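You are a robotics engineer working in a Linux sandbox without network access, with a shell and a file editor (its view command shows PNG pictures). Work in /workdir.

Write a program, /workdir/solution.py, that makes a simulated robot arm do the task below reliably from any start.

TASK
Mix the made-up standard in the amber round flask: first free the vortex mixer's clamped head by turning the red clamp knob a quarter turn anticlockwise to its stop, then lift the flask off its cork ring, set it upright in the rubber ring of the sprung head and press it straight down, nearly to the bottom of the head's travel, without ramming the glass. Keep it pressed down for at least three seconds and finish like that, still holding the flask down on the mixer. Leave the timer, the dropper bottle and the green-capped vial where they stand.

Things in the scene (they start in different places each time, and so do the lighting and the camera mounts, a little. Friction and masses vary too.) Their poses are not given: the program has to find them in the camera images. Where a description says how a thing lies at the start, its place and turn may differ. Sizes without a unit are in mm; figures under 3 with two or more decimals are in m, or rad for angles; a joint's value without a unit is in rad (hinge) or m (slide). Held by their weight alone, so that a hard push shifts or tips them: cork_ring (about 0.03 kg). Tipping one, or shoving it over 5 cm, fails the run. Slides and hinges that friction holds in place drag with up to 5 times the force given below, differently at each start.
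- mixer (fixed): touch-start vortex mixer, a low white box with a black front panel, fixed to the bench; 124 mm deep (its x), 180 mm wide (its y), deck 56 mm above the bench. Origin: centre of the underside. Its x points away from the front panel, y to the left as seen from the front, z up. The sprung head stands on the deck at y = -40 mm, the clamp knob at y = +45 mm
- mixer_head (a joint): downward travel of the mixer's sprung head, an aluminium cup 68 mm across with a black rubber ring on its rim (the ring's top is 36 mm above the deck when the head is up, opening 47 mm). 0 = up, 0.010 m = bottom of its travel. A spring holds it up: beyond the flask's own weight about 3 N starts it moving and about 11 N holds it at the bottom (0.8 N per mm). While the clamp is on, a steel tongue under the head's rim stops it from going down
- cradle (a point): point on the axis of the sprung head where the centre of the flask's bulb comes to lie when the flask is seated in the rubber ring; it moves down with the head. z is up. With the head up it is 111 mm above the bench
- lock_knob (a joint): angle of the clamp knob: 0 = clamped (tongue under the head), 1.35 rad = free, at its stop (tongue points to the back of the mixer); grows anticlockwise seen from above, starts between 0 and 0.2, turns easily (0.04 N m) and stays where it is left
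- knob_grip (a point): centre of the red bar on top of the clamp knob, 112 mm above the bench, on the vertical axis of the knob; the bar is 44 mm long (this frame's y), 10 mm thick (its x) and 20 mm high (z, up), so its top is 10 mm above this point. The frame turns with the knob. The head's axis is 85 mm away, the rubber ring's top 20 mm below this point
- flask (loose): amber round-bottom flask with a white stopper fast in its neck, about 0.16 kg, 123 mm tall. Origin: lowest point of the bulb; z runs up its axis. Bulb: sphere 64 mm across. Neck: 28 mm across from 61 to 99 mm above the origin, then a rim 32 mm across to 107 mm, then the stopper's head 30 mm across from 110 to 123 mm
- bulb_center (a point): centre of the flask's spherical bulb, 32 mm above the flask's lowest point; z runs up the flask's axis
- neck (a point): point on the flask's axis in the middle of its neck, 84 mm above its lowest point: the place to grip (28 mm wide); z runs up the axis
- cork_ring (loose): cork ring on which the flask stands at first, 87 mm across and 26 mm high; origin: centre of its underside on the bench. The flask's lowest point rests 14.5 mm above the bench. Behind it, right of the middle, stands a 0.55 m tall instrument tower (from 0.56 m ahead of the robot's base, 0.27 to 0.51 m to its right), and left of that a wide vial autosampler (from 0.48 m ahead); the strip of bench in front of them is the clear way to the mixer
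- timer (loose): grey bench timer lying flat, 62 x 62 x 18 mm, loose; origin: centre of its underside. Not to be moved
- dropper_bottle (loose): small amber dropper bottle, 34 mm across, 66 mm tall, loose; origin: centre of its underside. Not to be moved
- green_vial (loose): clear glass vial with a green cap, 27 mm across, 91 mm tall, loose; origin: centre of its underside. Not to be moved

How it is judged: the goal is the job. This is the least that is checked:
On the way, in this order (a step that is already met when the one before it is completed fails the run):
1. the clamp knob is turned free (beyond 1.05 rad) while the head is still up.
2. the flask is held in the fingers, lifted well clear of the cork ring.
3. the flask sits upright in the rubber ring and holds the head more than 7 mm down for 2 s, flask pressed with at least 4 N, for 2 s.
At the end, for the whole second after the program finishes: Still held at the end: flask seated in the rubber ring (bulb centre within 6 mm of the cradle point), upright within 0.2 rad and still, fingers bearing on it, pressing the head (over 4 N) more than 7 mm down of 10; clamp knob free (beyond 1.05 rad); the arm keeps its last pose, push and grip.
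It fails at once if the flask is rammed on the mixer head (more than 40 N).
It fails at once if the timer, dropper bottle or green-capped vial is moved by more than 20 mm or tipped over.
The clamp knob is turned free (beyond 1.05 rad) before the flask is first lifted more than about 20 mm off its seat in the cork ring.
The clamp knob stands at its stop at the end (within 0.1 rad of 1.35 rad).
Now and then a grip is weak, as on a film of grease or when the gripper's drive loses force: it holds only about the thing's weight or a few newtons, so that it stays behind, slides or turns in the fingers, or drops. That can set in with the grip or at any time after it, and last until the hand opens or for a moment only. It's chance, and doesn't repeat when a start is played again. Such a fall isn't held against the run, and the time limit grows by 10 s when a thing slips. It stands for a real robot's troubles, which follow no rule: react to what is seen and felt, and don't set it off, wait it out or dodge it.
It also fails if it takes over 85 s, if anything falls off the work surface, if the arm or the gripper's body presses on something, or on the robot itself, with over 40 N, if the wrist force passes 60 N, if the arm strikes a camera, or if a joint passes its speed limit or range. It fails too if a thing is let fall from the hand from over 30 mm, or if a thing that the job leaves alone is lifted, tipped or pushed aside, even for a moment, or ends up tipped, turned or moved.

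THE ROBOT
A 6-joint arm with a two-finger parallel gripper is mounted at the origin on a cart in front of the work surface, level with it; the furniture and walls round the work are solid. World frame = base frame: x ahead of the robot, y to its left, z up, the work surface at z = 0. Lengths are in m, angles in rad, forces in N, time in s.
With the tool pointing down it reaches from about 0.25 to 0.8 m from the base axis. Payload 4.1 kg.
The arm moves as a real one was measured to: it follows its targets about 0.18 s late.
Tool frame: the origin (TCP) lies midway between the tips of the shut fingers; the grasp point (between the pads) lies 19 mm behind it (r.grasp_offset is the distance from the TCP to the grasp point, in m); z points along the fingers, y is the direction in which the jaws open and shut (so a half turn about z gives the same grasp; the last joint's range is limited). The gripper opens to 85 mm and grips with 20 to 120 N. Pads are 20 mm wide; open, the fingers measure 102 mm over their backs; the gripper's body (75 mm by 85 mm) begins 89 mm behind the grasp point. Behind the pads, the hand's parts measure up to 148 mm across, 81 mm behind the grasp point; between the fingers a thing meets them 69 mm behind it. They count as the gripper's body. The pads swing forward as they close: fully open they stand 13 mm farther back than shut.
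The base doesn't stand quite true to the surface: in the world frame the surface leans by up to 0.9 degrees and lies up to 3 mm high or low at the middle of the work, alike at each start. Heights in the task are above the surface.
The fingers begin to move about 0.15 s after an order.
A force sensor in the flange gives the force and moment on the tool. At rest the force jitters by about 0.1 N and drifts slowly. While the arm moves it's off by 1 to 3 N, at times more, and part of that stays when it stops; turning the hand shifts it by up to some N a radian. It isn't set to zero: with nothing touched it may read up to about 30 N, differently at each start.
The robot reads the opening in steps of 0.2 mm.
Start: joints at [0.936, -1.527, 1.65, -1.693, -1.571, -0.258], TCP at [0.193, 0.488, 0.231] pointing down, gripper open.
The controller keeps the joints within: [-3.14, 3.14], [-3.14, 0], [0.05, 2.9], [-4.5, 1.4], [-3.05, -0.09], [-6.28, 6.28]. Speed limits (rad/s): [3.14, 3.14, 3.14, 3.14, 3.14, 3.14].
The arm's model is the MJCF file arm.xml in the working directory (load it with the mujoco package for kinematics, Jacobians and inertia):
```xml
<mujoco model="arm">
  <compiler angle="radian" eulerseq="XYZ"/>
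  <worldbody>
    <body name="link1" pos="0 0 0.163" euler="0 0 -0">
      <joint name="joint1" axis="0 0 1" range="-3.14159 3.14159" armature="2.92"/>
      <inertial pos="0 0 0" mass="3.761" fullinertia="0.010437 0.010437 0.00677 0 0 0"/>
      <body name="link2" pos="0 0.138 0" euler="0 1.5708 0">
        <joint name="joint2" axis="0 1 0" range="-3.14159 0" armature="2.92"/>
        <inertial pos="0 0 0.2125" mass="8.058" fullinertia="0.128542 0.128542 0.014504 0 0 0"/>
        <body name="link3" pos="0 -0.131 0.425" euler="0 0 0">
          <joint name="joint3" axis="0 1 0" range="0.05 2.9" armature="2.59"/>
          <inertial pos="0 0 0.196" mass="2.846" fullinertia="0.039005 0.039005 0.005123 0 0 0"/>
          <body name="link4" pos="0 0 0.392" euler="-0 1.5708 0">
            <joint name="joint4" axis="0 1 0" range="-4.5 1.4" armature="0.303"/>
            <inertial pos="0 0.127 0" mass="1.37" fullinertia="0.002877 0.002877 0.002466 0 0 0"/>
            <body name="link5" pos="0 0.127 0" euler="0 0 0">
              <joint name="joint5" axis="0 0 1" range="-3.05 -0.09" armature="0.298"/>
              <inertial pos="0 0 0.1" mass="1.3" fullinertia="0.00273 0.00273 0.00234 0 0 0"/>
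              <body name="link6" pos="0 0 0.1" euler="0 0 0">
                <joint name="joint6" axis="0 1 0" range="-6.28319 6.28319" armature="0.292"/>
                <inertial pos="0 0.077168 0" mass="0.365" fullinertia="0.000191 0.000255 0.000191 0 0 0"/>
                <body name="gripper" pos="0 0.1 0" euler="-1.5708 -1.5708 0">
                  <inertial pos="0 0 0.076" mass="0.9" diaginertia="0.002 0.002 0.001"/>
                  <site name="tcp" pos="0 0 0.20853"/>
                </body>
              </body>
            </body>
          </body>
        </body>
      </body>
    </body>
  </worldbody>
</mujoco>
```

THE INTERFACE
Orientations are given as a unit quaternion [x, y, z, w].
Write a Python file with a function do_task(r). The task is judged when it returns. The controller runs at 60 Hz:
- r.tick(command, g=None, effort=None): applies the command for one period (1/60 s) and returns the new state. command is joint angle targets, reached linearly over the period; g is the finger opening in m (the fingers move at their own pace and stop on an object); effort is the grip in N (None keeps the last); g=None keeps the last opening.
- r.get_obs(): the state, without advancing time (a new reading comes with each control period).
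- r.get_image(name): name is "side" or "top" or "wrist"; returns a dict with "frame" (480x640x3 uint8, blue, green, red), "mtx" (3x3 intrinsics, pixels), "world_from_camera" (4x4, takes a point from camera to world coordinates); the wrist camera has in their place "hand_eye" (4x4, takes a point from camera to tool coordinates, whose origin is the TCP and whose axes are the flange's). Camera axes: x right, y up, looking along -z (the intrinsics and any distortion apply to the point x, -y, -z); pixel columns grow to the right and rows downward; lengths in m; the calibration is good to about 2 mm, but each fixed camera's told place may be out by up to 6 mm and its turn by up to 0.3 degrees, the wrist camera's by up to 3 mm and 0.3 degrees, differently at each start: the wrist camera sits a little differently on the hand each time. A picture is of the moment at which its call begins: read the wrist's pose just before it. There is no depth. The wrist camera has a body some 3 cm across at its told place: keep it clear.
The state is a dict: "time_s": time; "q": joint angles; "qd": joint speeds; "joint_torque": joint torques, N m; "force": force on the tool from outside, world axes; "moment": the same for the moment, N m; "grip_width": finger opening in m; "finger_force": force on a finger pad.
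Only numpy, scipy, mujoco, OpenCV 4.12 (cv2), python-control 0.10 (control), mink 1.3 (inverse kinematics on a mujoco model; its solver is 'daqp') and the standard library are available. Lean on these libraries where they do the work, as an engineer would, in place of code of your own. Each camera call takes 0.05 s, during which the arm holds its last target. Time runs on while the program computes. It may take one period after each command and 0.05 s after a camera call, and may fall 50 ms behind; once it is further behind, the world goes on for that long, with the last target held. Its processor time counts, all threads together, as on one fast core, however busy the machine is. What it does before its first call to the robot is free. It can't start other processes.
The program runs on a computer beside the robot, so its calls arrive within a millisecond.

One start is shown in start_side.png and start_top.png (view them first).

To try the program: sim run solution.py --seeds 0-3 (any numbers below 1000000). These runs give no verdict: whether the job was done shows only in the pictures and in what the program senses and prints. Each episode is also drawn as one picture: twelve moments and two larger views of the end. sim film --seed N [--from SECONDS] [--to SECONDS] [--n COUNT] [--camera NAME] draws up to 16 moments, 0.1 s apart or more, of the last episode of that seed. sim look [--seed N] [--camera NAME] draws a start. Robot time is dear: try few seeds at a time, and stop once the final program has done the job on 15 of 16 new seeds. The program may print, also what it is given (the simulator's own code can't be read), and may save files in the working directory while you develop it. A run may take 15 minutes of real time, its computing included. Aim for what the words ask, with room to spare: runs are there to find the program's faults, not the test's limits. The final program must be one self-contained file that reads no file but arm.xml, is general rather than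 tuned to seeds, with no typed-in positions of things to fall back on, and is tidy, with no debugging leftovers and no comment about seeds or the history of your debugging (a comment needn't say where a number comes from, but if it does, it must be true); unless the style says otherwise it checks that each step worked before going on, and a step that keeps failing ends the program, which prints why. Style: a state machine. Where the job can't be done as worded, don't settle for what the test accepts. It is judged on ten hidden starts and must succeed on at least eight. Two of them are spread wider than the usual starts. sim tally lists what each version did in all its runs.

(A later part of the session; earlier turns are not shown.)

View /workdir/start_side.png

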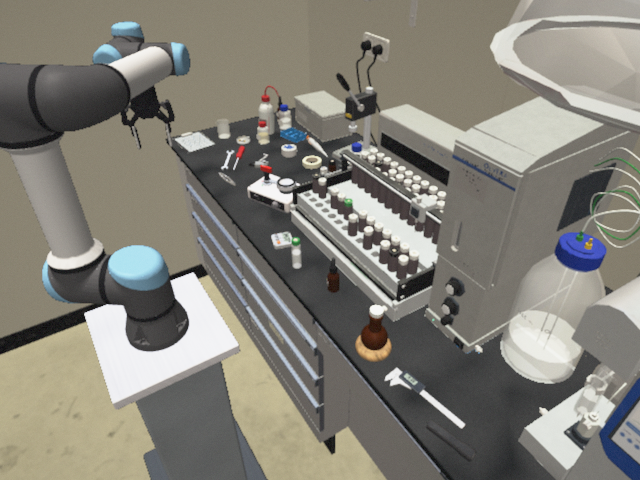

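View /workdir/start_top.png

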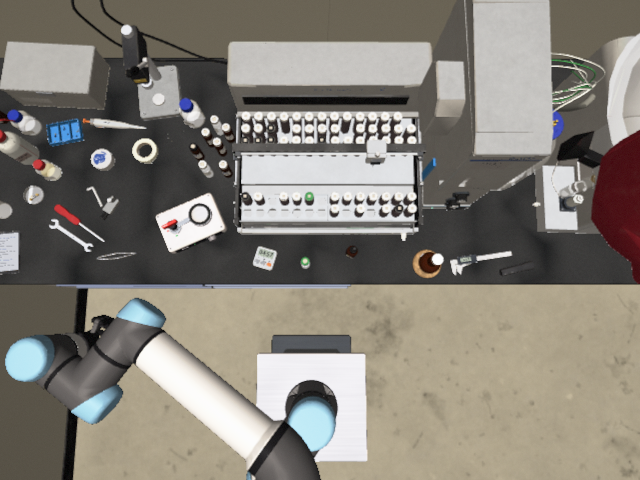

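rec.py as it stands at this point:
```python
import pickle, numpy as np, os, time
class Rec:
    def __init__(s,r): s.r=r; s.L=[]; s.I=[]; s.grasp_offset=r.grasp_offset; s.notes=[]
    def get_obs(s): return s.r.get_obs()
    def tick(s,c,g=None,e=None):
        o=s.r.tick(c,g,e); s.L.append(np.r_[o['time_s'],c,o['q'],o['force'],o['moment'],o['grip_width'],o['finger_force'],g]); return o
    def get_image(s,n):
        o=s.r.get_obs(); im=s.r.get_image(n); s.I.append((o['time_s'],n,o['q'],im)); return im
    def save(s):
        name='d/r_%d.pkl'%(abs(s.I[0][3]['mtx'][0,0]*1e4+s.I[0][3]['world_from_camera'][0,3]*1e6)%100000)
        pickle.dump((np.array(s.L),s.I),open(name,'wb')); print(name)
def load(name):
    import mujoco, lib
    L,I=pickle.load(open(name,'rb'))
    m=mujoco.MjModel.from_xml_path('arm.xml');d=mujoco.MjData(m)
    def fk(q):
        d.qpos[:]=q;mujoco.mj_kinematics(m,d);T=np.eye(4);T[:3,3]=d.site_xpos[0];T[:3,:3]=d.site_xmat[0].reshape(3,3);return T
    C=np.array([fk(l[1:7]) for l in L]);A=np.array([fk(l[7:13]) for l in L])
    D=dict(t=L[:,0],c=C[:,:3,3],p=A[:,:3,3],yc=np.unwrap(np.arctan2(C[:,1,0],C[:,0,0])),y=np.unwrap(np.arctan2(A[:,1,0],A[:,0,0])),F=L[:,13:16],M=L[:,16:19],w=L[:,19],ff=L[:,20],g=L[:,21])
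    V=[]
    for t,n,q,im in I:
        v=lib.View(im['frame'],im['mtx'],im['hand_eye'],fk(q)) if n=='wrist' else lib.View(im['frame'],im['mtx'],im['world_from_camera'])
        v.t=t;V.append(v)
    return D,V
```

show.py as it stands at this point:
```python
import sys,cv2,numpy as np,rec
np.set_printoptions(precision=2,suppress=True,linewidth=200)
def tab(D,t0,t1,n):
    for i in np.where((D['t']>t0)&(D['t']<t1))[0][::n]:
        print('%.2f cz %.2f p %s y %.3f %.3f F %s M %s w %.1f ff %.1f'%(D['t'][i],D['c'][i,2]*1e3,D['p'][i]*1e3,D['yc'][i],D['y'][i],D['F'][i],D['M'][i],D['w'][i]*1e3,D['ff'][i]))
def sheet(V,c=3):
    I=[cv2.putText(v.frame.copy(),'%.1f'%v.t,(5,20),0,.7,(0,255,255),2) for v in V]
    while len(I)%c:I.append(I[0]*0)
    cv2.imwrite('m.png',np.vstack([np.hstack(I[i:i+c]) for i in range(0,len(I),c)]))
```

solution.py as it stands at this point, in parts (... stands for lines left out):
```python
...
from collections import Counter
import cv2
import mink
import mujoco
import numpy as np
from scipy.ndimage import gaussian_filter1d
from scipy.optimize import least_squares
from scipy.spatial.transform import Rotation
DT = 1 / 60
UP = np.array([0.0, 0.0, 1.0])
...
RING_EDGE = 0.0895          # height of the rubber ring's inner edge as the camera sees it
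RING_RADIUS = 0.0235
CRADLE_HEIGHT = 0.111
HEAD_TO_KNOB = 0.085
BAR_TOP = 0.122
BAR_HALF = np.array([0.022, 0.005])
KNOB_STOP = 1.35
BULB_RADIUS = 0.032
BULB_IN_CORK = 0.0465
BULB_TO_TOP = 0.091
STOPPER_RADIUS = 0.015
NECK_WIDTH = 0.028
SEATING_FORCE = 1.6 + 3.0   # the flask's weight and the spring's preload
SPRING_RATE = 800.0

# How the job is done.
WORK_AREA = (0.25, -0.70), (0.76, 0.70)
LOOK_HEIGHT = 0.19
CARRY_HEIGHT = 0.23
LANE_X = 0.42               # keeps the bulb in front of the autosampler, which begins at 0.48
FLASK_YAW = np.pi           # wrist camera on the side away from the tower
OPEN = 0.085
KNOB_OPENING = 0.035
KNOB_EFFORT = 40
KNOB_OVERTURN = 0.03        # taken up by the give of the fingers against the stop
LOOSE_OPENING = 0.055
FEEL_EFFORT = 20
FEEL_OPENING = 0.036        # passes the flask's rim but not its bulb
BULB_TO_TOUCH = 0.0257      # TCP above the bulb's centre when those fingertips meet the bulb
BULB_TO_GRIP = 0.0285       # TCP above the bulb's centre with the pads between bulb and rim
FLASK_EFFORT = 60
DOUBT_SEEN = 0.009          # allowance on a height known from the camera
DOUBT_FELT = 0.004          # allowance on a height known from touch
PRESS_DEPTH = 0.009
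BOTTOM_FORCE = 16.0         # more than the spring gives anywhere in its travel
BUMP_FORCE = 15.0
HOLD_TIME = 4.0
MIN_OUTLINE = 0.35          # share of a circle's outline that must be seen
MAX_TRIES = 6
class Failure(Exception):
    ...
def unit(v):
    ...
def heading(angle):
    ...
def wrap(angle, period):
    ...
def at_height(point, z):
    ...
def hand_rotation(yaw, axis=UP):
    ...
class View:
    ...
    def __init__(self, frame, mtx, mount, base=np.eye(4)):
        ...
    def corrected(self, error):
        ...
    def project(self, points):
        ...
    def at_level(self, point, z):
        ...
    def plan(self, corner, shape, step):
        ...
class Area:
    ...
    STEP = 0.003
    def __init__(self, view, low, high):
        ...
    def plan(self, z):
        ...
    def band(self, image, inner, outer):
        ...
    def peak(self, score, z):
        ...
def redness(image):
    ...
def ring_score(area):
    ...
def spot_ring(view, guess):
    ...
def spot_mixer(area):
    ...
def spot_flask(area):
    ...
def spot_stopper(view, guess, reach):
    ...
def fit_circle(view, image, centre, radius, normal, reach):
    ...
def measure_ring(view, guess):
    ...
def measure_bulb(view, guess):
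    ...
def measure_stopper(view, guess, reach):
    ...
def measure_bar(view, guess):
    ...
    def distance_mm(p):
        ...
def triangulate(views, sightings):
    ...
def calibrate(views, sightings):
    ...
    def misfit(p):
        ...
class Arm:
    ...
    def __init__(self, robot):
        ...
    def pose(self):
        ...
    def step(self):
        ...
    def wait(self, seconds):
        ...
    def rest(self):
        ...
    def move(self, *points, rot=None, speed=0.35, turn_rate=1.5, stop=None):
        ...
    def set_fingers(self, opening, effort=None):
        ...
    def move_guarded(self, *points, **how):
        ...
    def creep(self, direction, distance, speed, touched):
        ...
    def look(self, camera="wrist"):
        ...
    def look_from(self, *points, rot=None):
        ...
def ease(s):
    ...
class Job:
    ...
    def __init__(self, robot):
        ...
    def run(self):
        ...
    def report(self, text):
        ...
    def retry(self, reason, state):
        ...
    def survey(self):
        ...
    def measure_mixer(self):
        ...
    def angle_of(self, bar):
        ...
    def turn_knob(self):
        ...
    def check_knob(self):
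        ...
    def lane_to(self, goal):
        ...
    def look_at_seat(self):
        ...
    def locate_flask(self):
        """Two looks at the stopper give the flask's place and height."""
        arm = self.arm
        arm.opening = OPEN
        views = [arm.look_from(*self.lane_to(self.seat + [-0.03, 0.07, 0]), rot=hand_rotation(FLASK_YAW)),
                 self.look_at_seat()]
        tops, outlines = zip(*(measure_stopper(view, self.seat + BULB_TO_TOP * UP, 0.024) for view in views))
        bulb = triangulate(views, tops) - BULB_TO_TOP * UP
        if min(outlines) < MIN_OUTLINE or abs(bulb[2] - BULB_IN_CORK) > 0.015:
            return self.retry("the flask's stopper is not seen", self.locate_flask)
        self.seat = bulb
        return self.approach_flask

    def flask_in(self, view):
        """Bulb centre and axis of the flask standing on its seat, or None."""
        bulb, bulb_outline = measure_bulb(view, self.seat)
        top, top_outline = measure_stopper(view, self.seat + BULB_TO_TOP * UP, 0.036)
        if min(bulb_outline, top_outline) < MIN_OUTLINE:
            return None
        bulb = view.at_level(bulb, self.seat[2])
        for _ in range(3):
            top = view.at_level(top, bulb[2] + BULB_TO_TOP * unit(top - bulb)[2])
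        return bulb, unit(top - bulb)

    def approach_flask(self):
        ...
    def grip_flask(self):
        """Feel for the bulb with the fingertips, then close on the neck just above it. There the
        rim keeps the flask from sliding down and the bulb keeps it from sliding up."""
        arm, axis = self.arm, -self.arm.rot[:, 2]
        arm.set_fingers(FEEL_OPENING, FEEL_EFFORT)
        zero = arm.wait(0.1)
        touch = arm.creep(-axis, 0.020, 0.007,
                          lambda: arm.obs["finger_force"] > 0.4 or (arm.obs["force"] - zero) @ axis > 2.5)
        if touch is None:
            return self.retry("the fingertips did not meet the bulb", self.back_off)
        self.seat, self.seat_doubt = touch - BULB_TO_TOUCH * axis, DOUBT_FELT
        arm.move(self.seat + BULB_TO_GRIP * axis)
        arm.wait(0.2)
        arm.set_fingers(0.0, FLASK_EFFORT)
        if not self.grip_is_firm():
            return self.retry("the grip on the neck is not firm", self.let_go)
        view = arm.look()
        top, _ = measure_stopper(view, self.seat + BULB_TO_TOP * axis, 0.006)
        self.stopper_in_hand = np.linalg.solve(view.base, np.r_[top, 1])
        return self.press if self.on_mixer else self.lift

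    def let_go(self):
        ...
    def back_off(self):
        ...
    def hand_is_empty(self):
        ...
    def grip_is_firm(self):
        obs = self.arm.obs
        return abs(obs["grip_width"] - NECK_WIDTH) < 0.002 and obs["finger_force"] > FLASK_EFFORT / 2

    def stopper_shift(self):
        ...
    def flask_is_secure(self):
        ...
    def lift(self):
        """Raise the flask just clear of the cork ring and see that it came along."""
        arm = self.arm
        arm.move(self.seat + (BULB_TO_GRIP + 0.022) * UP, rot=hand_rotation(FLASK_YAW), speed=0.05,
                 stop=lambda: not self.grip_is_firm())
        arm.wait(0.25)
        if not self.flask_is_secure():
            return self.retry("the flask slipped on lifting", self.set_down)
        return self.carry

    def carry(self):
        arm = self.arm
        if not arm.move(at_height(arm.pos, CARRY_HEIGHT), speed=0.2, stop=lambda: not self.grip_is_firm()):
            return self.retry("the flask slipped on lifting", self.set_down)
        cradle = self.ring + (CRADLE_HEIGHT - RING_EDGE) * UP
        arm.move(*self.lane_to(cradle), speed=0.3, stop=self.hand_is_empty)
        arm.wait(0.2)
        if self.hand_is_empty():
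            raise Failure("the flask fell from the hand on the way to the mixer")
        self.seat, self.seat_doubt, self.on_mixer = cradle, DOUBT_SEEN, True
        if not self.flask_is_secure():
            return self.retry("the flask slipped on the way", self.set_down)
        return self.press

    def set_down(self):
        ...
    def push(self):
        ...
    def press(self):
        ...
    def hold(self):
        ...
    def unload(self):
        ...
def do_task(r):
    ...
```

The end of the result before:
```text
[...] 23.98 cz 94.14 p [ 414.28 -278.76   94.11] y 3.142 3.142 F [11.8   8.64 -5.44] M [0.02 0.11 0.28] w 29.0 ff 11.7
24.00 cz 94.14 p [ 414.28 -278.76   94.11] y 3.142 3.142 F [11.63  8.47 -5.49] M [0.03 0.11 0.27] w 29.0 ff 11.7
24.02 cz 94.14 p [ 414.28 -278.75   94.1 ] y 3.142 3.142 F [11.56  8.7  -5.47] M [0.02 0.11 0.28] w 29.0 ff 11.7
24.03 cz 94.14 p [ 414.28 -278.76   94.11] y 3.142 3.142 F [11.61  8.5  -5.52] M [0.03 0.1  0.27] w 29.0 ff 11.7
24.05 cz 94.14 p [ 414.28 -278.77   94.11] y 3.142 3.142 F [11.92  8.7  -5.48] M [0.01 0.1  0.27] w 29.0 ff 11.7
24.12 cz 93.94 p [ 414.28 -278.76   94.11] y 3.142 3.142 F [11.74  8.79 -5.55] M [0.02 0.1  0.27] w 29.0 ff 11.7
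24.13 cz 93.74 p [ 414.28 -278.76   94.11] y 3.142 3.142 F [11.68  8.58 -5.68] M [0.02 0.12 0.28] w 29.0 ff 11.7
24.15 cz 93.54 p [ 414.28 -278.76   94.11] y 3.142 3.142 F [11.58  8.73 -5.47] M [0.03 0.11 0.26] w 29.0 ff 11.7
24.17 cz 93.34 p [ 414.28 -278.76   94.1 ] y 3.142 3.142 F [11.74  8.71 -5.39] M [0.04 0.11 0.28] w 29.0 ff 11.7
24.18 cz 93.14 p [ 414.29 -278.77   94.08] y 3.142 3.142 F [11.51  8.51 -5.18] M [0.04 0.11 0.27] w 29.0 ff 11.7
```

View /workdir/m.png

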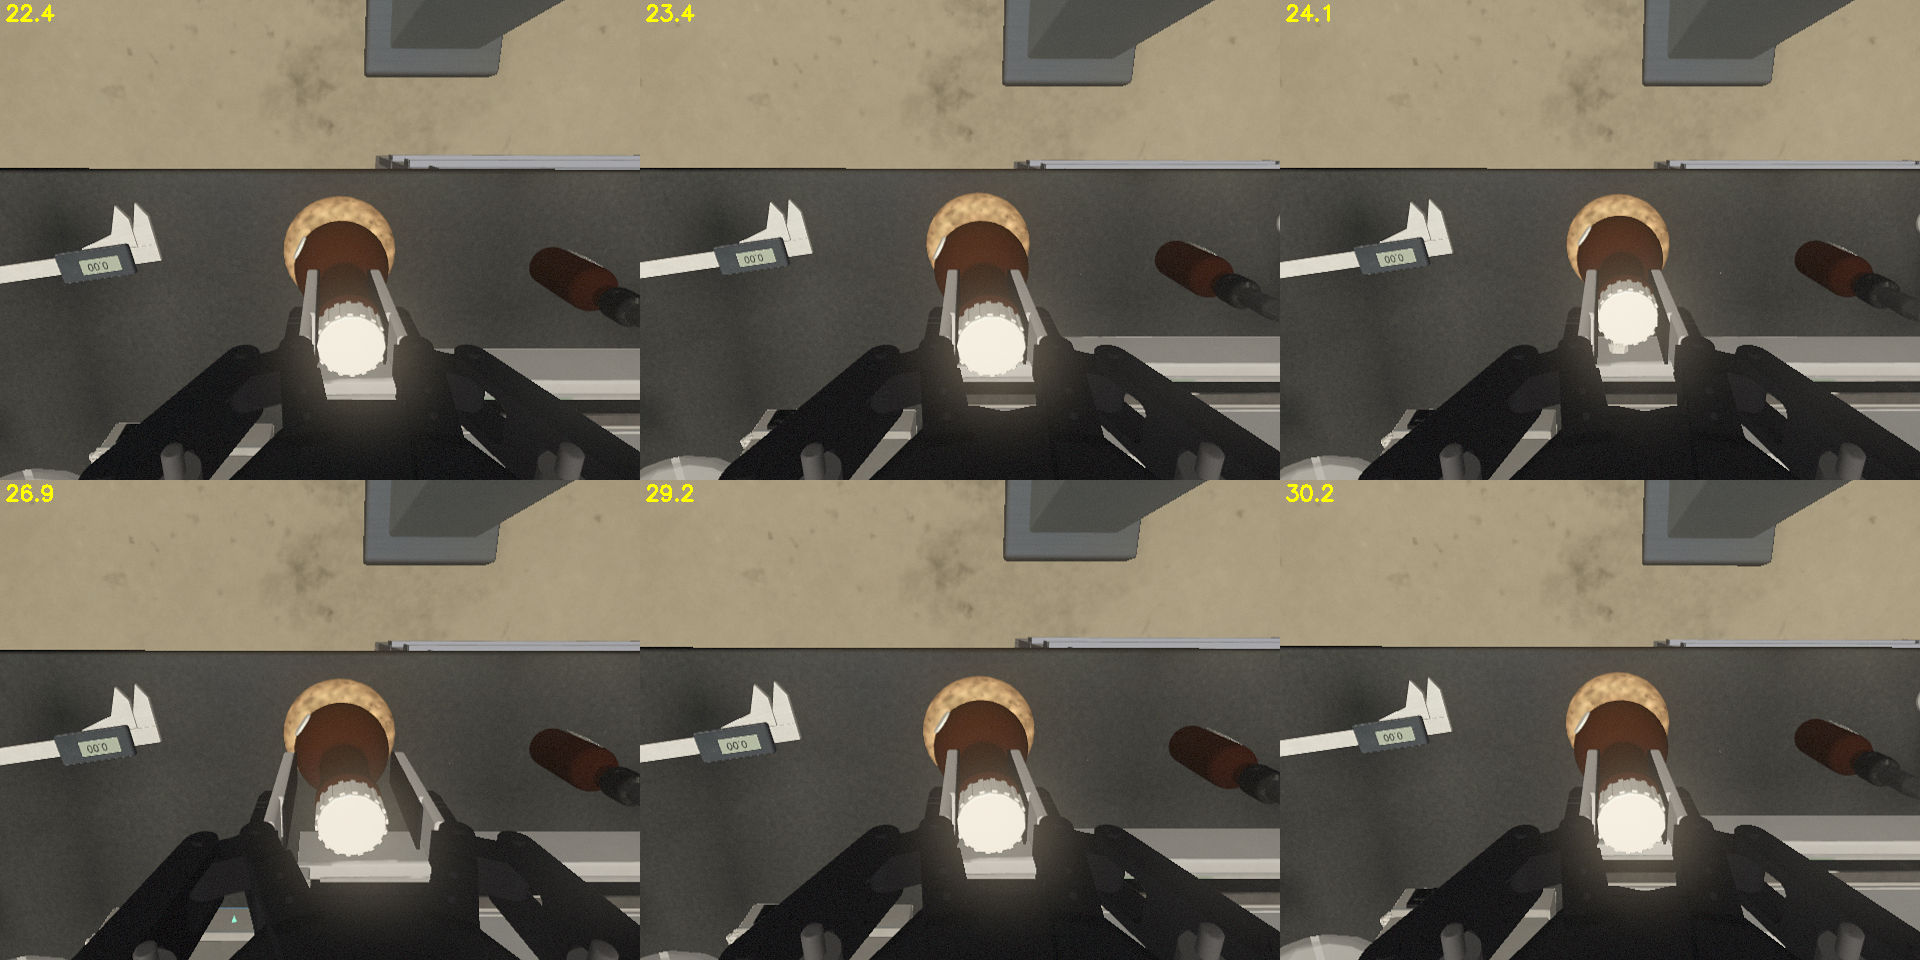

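```bash
cd /workdir; cat > p3.py <<'E'
import sys; sys.path.insert(0,'/workdir')
from solution import *
def do_task(r):
    j=Job(r); j.survey(); j.measure_mixer(); a=j.arm
    st=j.locate_flask
    while st.__name__!='lift': st=st()
    for h in [.024,.026,.0285,.032,.04,.05,.062,.07,.078,.083]:
        a.set_fingers(.045); a.move(j.seat+UP*h); f0=a.rest()
        out=[]
        for e in (20,60):
            a.set_fingers(0,e); f=a.wait(.1); out.append('w %.1f ff %.1f dFz %.1f'%(a.obs['grip_width']*1e3,a.obs['finger_force'],(f-f0)[2]))
        print('tcp at flask z %.1f'%(h*1e3+32),out)
E
sed -i 's/\[.024,.026,/[.0265,/' p3.py; sim run p3.py --seeds 4
```

```text
seed 4: ran (35.03 s)
  peaks (forces smoothed over 0.04 s; joint_speed as a share of its limit): {'wrist_N': 13.5, 'joint_speed': 0.57}
  printed:
      5.0 s  head at [0.5091 0.2962], knob at 0.12 rad
      9.8 s  flask at [ 0.4265 -0.2166  0.0412], leaning 0.01 rad
    tcp at flask z 58.5 ['w 31.1 ff 3.4 dFz 10.1', 'w 31.6 ff 3.8 dFz 7.2']
    tcp at flask z 60.5 ['w 29.0 ff 19.7 dFz 0.9', 'w 28.1 ff 58.8 dFz 2.3']
    tcp at flask z 64.0 ['w 29.0 ff 20.1 dFz 0.9', 'w 29.2 ff 11.8 dFz 0.5']
    tcp at flask z 72.0 ['w 28.8 ff 21.1 dFz 0.9', 'w 27.6 ff 60.1 dFz 3.0']
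    tcp at flask z 82.0 ['w 28.5 ff 22.2 dFz 1.2', 'w 26.9 ff 61.8 dFz 3.8']
    tcp at flask z 94.0 ['w 28.3 ff 22.0 dFz 1.3', 'w 27.6 ff 34.3 dFz 1.0']
    tcp at flask z 102.0 ['w 28.1 ff 21.6 dFz 1.9', 'w 25.3 ff 63.2 dFz 5.6']
    tcp at flask z 110.0 ['w 27.8 ff 21.3 dFz 2.2', 'w 24.6 ff 63.5 dFz 6.8']
    tcp at flask z 115.0 ['w 27.6 ff 21.0 dFz 2.4', 'w 23.9 ff 63.0 dFz 6.8']
seed 4 drawn, picture: /workdir/pics/film_17_4.png
1 run
```

```bash
cd /workdir; cat > p4.py <<'E'
import sys; sys.path.insert(0,'/workdir')
from solution import *
from rec import Rec
def do_task(r):
    r=Rec(r); j=Job(r); j.survey(); j.measure_mixer(); j.turn_knob(); a=j.arm
    st=j.locate_flask
    while st.__name__!='carry': st=st()
    a.move(at_height(a.pos,.2)); p=np.array([.43,.06,.2]); a.move(p); a.rest()
    a.move(at_height(p,.075)); a.rest(); a.opening=OPEN; a.wait(.3); a.look()
    a.move(at_height(p,.25))
    for i in range(4): a.look(); a.wait(1)
    a.look('top'); a.move(np.array([.25,.4,.25])); a.look('top'); a.look('side'); r.save()
E
sim run p4.py --seeds 5 | tee o.txt; python - <<'E'
from show import *
import re
D,V=rec.load(re.search(r'd/r_\d+.pkl',open('o.txt').read())[0]); sheet(V[-9:])
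E
```

View /workdir/m.png

```text
seed 5: ran (35.88 s)
  peaks (forces smoothed over 0.04 s; joint_speed as a share of its limit): {'wrist_N': 4.75, 'joint_speed': 0.58}
  printed:
      5.2 s  head at [0.5755 0.3366], knob at 0.00 rad
     17.6 s  flask at [ 0.4916 -0.3847  0.0436], leaning 0.01 rad
    d/r_41341.pkl
seed 5 drawn, picture: /workdir/pics/film_18_5.png
1 run
```

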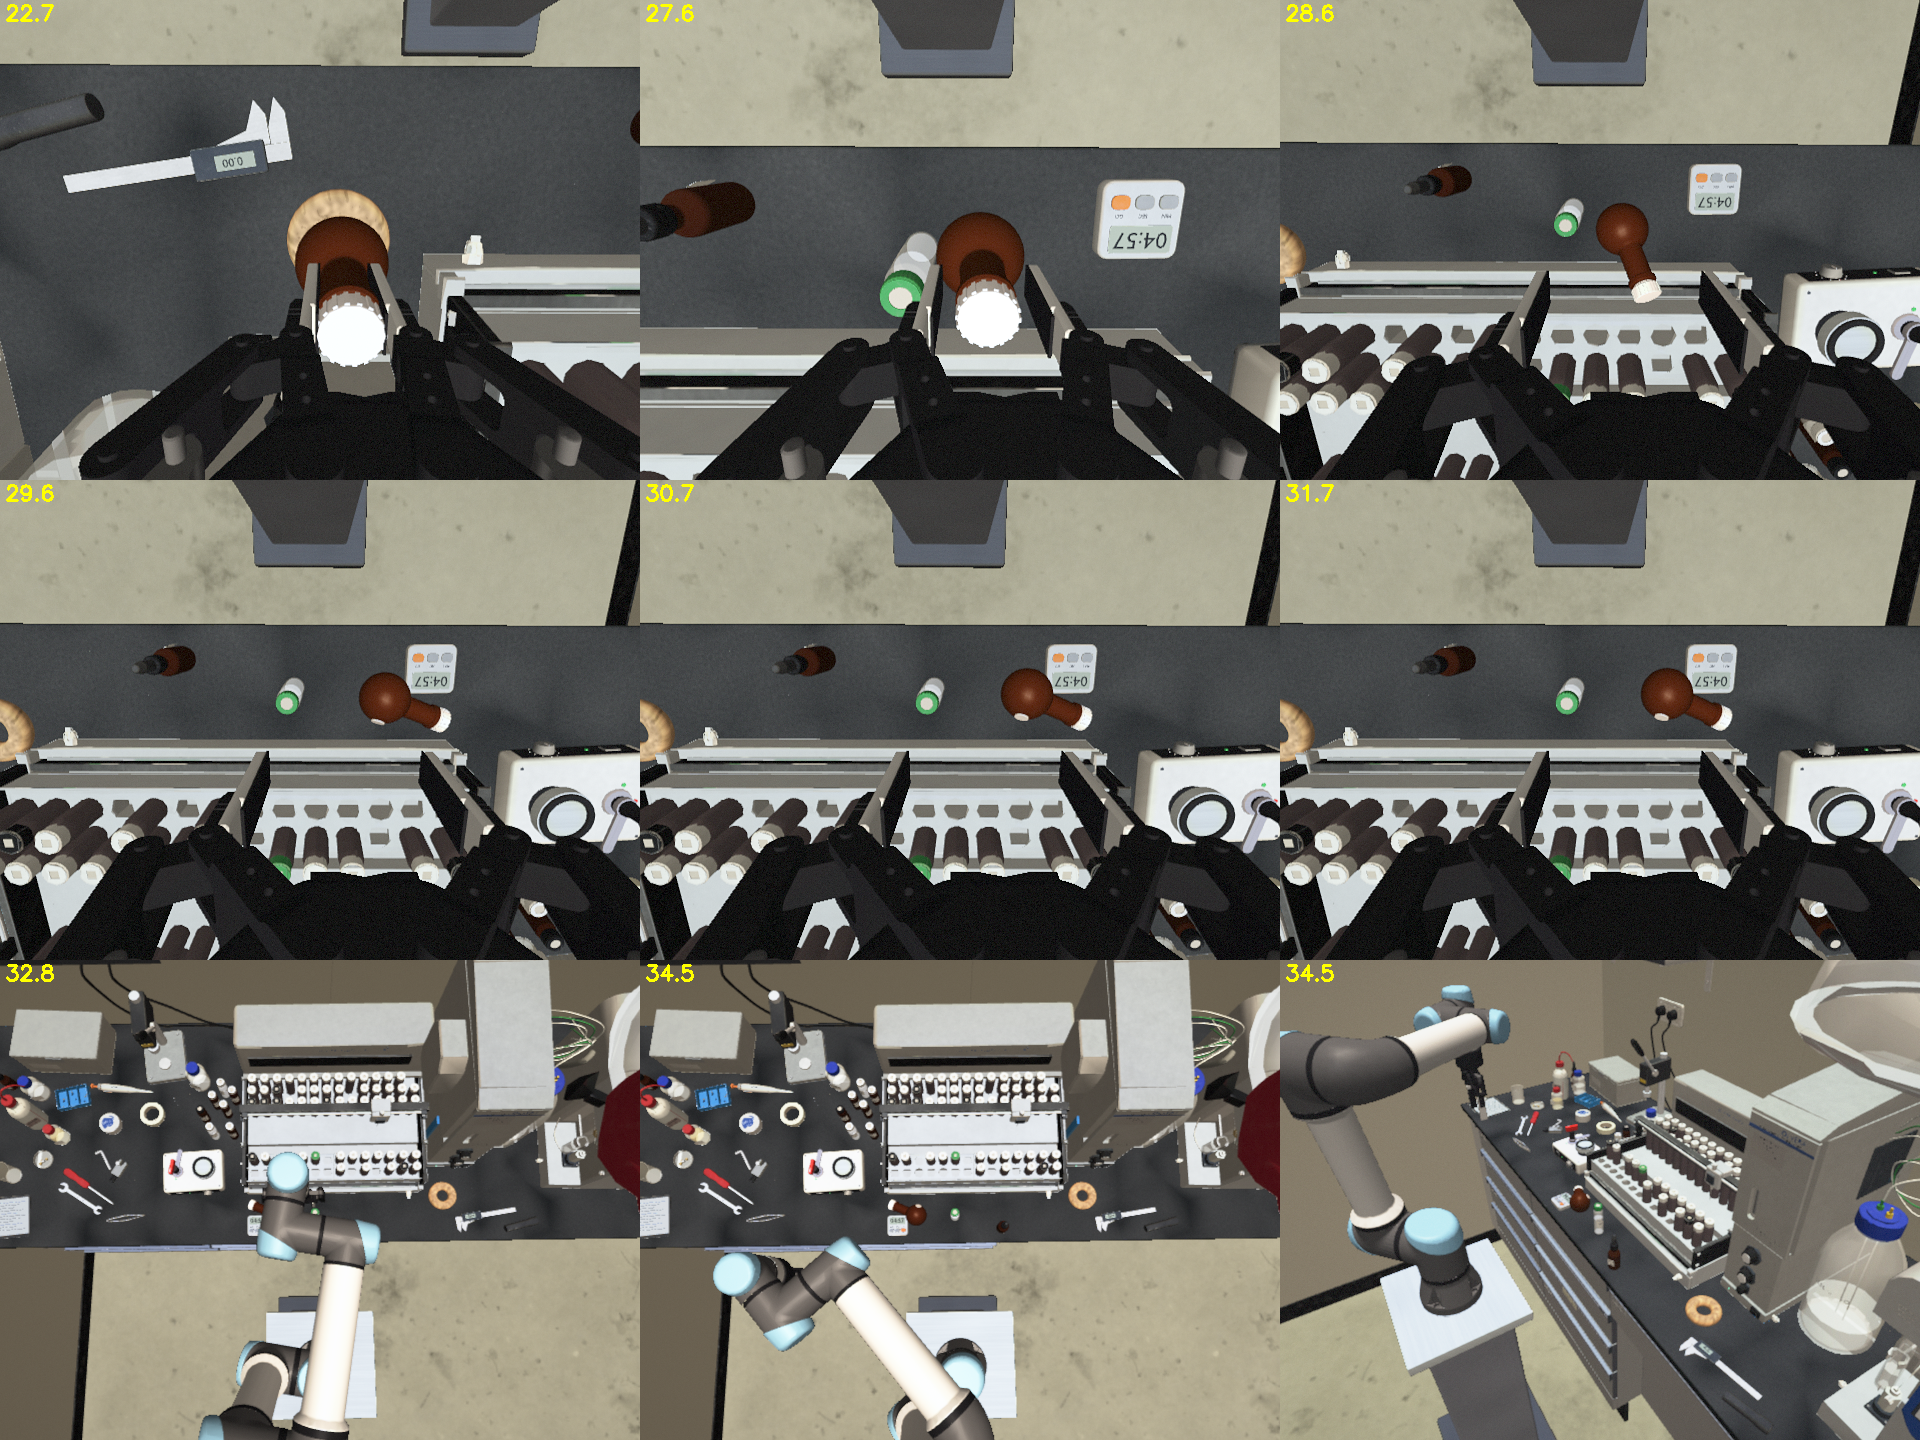

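```bash
cd /workdir; python - <<'E'
s=open('solution.py').read()
def rep(a,b):
    global s
    assert s.count(a)==1,a
    s=s.replace(a,b)
rep('''then close on the neck just above it. There the
        rim keeps the flask from sliding down and the bulb keeps it from sliding up."""''','''then close on the neck just above it, where the
        bulb keeps the flask from sliding up through the fingers when it is pressed."""''')
rep("with the pads between bulb and rim","with the fingertips at the foot of the neck")
rep("FLASK_EFFORT / 2","0.75 * FLASK_EFFORT")
rep("CARRY_HEIGHT = 0.23","CARRY_HEIGHT = 0.22")
rep("[-0.03, 0.07, 0]","[-0.005, 0.07, 0]")
rep("speed=0.2, stop=lambda: not self.grip_is_firm()","stop=lambda: not self.grip_is_firm()")
rep("speed=0.3, stop=self.hand_is_empty","speed=0.55, stop=self.hand_is_empty")
rep("* UP, 0.036)","* UP, 0.042)")
open('solution.py','w').write(s)
E
cat > dev2.py <<'E'
import sys; sys.path.insert(0,'/workdir')
import solution
from rec import Rec
def do_task(r):
    r=Rec(r); tick=r.tick; S={'firm':False,'boost':0}
    def t(c,g=None,e=None):
        if g>0: S['firm']=False; S['boost']=0
        o=tick(c,g,120 if S['boost'] else e)
        if g==0 and e==60:
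            if o['finger_force']>55: S['firm']=True
            elif S['firm'] and o['finger_force']<45 and not S['boost']: S['boost']=1
            if S['boost']:
                S['boost']+=1
                if S['boost']%8==0 and S['boost']<50: print('   boosted ff %.1f w %.1f'%(o['finger_force'],o['grip_width']*1e3))
        return o
    r.tick=t
    try: solution.do_task(r)
    finally: r.save()
E
sim run dev2.py --seeds 20-24
```

```text
seed 20: ran (37.73 s)
  peaks (forces smoothed over 0.04 s; joint_speed as a share of its limit): {'wrist_N': 10.35, 'joint_speed': 0.58}
  printed:
      4.7 s  head at [0.4276 0.3253], knob at 0.08 rad
     11.9 s  knob at 1.35 rad
     17.2 s  flask at [ 0.4162 -0.3345  0.0456], leaning 0.03 rad
     31.8 s  head pressed 8.9 mm with 11.8 N
     36.4 s  done: held down for 4 s, still pressing with 11.9 N
    d/r_72752.pkl
seed 21: ran (38.03 s)
  peaks (forces smoothed over 0.04 s; joint_speed as a share of its limit): {'wrist_N': 10.54, 'joint_speed': 0.58}
  printed:
      4.9 s  head at [0.5064 0.3539], knob at 0.12 rad
     12.1 s  knob at 1.35 rad
     17.5 s  flask at [ 0.413  -0.3124  0.0446], leaning 0.01 rad
     32.1 s  head pressed 8.9 mm with 12.3 N
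     36.7 s  done: held down for 4 s, still pressing with 12.8 N
    d/r_66201.pkl
seed 22: ran (36.72 s)
  peaks (forces smoothed over 0.04 s; joint_speed as a share of its limit): {'wrist_N': 10.58, 'joint_speed': 0.58}
  printed:
      4.8 s  head at [0.4859 0.3418], knob at 0.09 rad
     12.1 s  knob at 1.35 rad
     16.9 s  flask at [ 0.431  -0.2029  0.0429], leaning 0.01 rad
     30.8 s  head pressed 8.9 mm with 11.8 N
     35.4 s  done: held down for 4 s, still pressing with 12.0 N
    d/r_68773.pkl
seed 23: ran (38.58 s)
  peaks (forces smoothed over 0.04 s; joint_speed as a share of its limit): {'wrist_N': 10.84, 'joint_speed': 0.58}
  printed:
      5.2 s  head at [0.5658 0.3211], knob at 0.12 rad
     12.3 s  knob at 1.35 rad
     17.6 s  flask at [ 0.4305 -0.2874  0.0455], leaning 0.01 rad
     32.7 s  head pressed 8.9 mm with 12.0 N
     37.2 s  done: held down for 4 s, still pressing with 11.9 N
    d/r_50731.pkl
seed 24: ran (42.53 s)
  peaks (forces smoothed over 0.04 s; joint_speed as a share of its limit): {'wrist_N': 10.29, 'joint_speed': 0.58}
  printed:
      4.9 s  head at [0.523  0.3785], knob at 0.11 rad
     12.1 s  knob at 1.35 rad
     17.1 s  flask at [ 0.4117 -0.1853  0.0432], leaning 0.01 rad
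     22.4 s  the flask slipped on lifting: trying again
     36.6 s  head pressed 8.9 mm with 11.6 N
     41.2 s  done: held down for 4 s, still pressing with 11.7 N
    d/r_66196.pkl
seed 20 drawn, picture: /workdir/pics/film_23_20.png
seed 21 drawn, picture: /workdir/pics/film_23_21.png
seed 22 drawn, picture: /workdir/pics/film_23_22.png
seed 23 drawn, picture: /workdir/pics/film_23_23.png
seed 24 drawn, picture: /workdir/pics/film_23_24.png
5 run
```

```bash
cd /workdir; python - <<'E'
from show import *
import solution as S
D,V=rec.load('d/r_66196.pkl'); tab(D,21,24.2,6)
sheet([v for v in V if 21<v.t<28])
E
```

View /workdir/m.png

```text
21.02 cz 71.77 p [ 411.38 -185.39   71.35] y 3.142 3.142 F [-1.18 -7.13  7.33] M [-0.07 -0.18 -0.21] w 36.0 ff 0.0
21.12 cz 71.77 p [ 411.38 -185.39   71.63] y 3.142 3.142 F [-0.99 -6.62  6.89] M [-0.08 -0.18 -0.21] w 36.0 ff 0.0
21.22 cz 71.77 p [ 411.37 -185.37   71.73] y 3.142 3.142 F [-0.72 -5.8   7.3 ] M [ 0.09 -0.18 -0.2 ] w 30.2 ff 0.7
21.32 cz 71.77 p [ 411.47 -185.42   71.89] y 3.142 3.142 F [-1.03 -6.62  8.94] M [ 0.08 -0.11 -0.2 ] w 28.1 ff 58.7
21.42 cz 71.77 p [ 411.46 -185.42   71.9 ] y 3.142 3.142 F [-1.32 -6.52  8.85] M [ 0.07 -0.12 -0.2 ] w 28.1 ff 58.7
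21.57 cz 72.36 p [ 411.45 -185.41   71.9 ] y 3.142 3.142 F [-1.01 -6.46  8.6 ] M [ 0.06 -0.13 -0.2 ] w 28.1 ff 58.7
21.67 cz 75.36 p [ 411.33 -185.33   72.12] y 3.142 3.142 F [-1.31 -7.23  5.11] M [-0.08 -0.17 -0.2 ] w 28.1 ff 59.0
21.77 cz 80.72 p [ 411.24 -185.23   73.7 ] y 3.142 3.142 F [-1.46 -6.7   4.48] M [-0.07 -0.16 -0.2 ] w 28.1 ff 59.0
21.87 cz 86.79 p [ 411.32 -185.25   77.4 ] y 3.142 3.142 F [-1.18 -6.58  5.07] M [-0.07 -0.19 -0.18] w 28.1 ff 59.0
21.97 cz 91.50 p [ 411.47 -185.28   82.5 ] y 3.142 3.142 F [-1.49 -6.58  5.99] M [-0.06 -0.2  -0.2 ] w 28.1 ff 59.0
22.07 cz 93.58 p [ 411.63 -185.32   87.54] y 3.142 3.142 F [-0.32 -7.13  6.13] M [-0.07 -0.22 -0.18] w 28.1 ff 59.0
22.17 cz 93.77 p [ 411.72 -185.33   91.06] y 3.142 3.142 F [-0.66 -5.2   5.64] M [-0.07 -0.21 -0.17] w 28.1 ff 59.0
22.27 cz 93.77 p [ 411.72 -185.31   92.71] y 3.142 3.142 F [-0.78 -5.77  5.64] M [-0.07 -0.2  -0.18] w 28.1 ff 59.0
22.37 cz 93.77 p [ 411.69 -185.28   93.32] y 3.142 3.142 F [-0.55 -6.09  5.19] M [-0.07 -0.21 -0.18] w 28.1 ff 59.0
22.52 cz 93.77 p [ 411.69 -185.27   93.59] y 3.142 3.142 F [-0.83 -5.94  5.24] M [-0.06 -0.19 -0.17] w 28.1 ff 59.0
22.62 cz 93.77 p [ 411.68 -185.26   93.62] y 3.142 3.142 F [-1.09 -5.68  5.31] M [-0.05 -0.2  -0.18] w 28.1 ff 59.0
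22.72 cz 93.77 p [ 411.68 -185.26   93.63] y 3.142 3.142 F [-0.97 -5.41  5.41] M [-0.06 -0.2  -0.17] w 28.1 ff 59.0
22.82 cz 93.77 p [ 411.68 -185.26   93.64] y 3.142 3.142 F [-1.09 -5.4   5.27] M [-0.05 -0.2  -0.17] w 28.1 ff 59.0
22.92 cz 93.77 p [ 411.67 -185.26   93.64] y 3.142 3.142 F [-0.67 -5.7   5.09] M [-0.06 -0.19 -0.16] w 28.1 ff 59.0
23.07 cz 93.57 p [ 411.68 -185.26   93.65] y 3.142 3.142 F [-0.67 -5.37  5.37] M [-0.06 -0.2  -0.16] w 28.1 ff 59.0
23.17 cz 86.70 p [ 411.72 -185.29   93.38] y 3.142 3.142 F [-0.77 -5.61  5.99] M [-0.06 -0.22 -0.17] w 28.1 ff 59.0
23.27 cz 77.31 p [ 411.8  -185.36   89.85] y 3.142 3.142 F [-0.57 -6.49  6.21] M [-0.08 -0.22 -0.18] w 28.1 ff 59.0
23.37 cz 75.55 p [ 411.73 -185.3    83.12] y 3.142 3.142 F [-1.51 -6.56  4.82] M [-0.07 -0.22 -0.19] w 28.1 ff 59.0
23.47 cz 74.35 p [ 411.65 -185.24   78.44] y 3.142 3.142 F [-1.67 -6.49  5.03] M [-0.07 -0.23 -0.19] w 28.1 ff 59.1
23.57 cz 73.15 p [ 411.65 -185.24   75.84] y 3.142 3.142 F [-1.85 -5.78  6.08] M [-0.07 -0.23 -0.18] w 28.1 ff 59.0
23.67 cz 71.95 p [ 411.67 -185.25   74.17] y 3.142 3.142 F [-0.85 -6.27  6.38] M [-0.08 -0.24 -0.19] w 28.1 ff 59.0
23.77 cz 70.75 p [ 411.67 -185.26   72.81] y 3.142 3.142 F [-0.6  -5.96  6.02] M [-0.06 -0.24 -0.18] w 28.1 ff 59.0
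23.87 cz 71.99 p [ 411.89 -185.41   71.79] y 3.142 3.142 F [-1.05 -4.85 16.22] M [ 0.29 -0.13 -0.18] w 28.1 ff 60.1
23.97 cz 71.99 p [ 412.03 -185.46   71.84] y 3.142 3.142 F [-1.09 -5.07 13.1 ] M [ 0.26 -0.13 -0.18] w 28.1 ff 59.7
24.07 cz 71.99 p [ 411.87 -185.36   71.95] y 3.142 3.142 F [-0.63 -5.67  9.23] M [ 0.03 -0.24 -0.19] w 28.1 ff 59.4
24.17 cz 71.99 p [ 411.78 -185.32   72.  ] y 3.142 3.142 F [-0.73 -5.68  8.38] M [-0.03 -0.26 -0.19] w 28.1 ff 59.4
```

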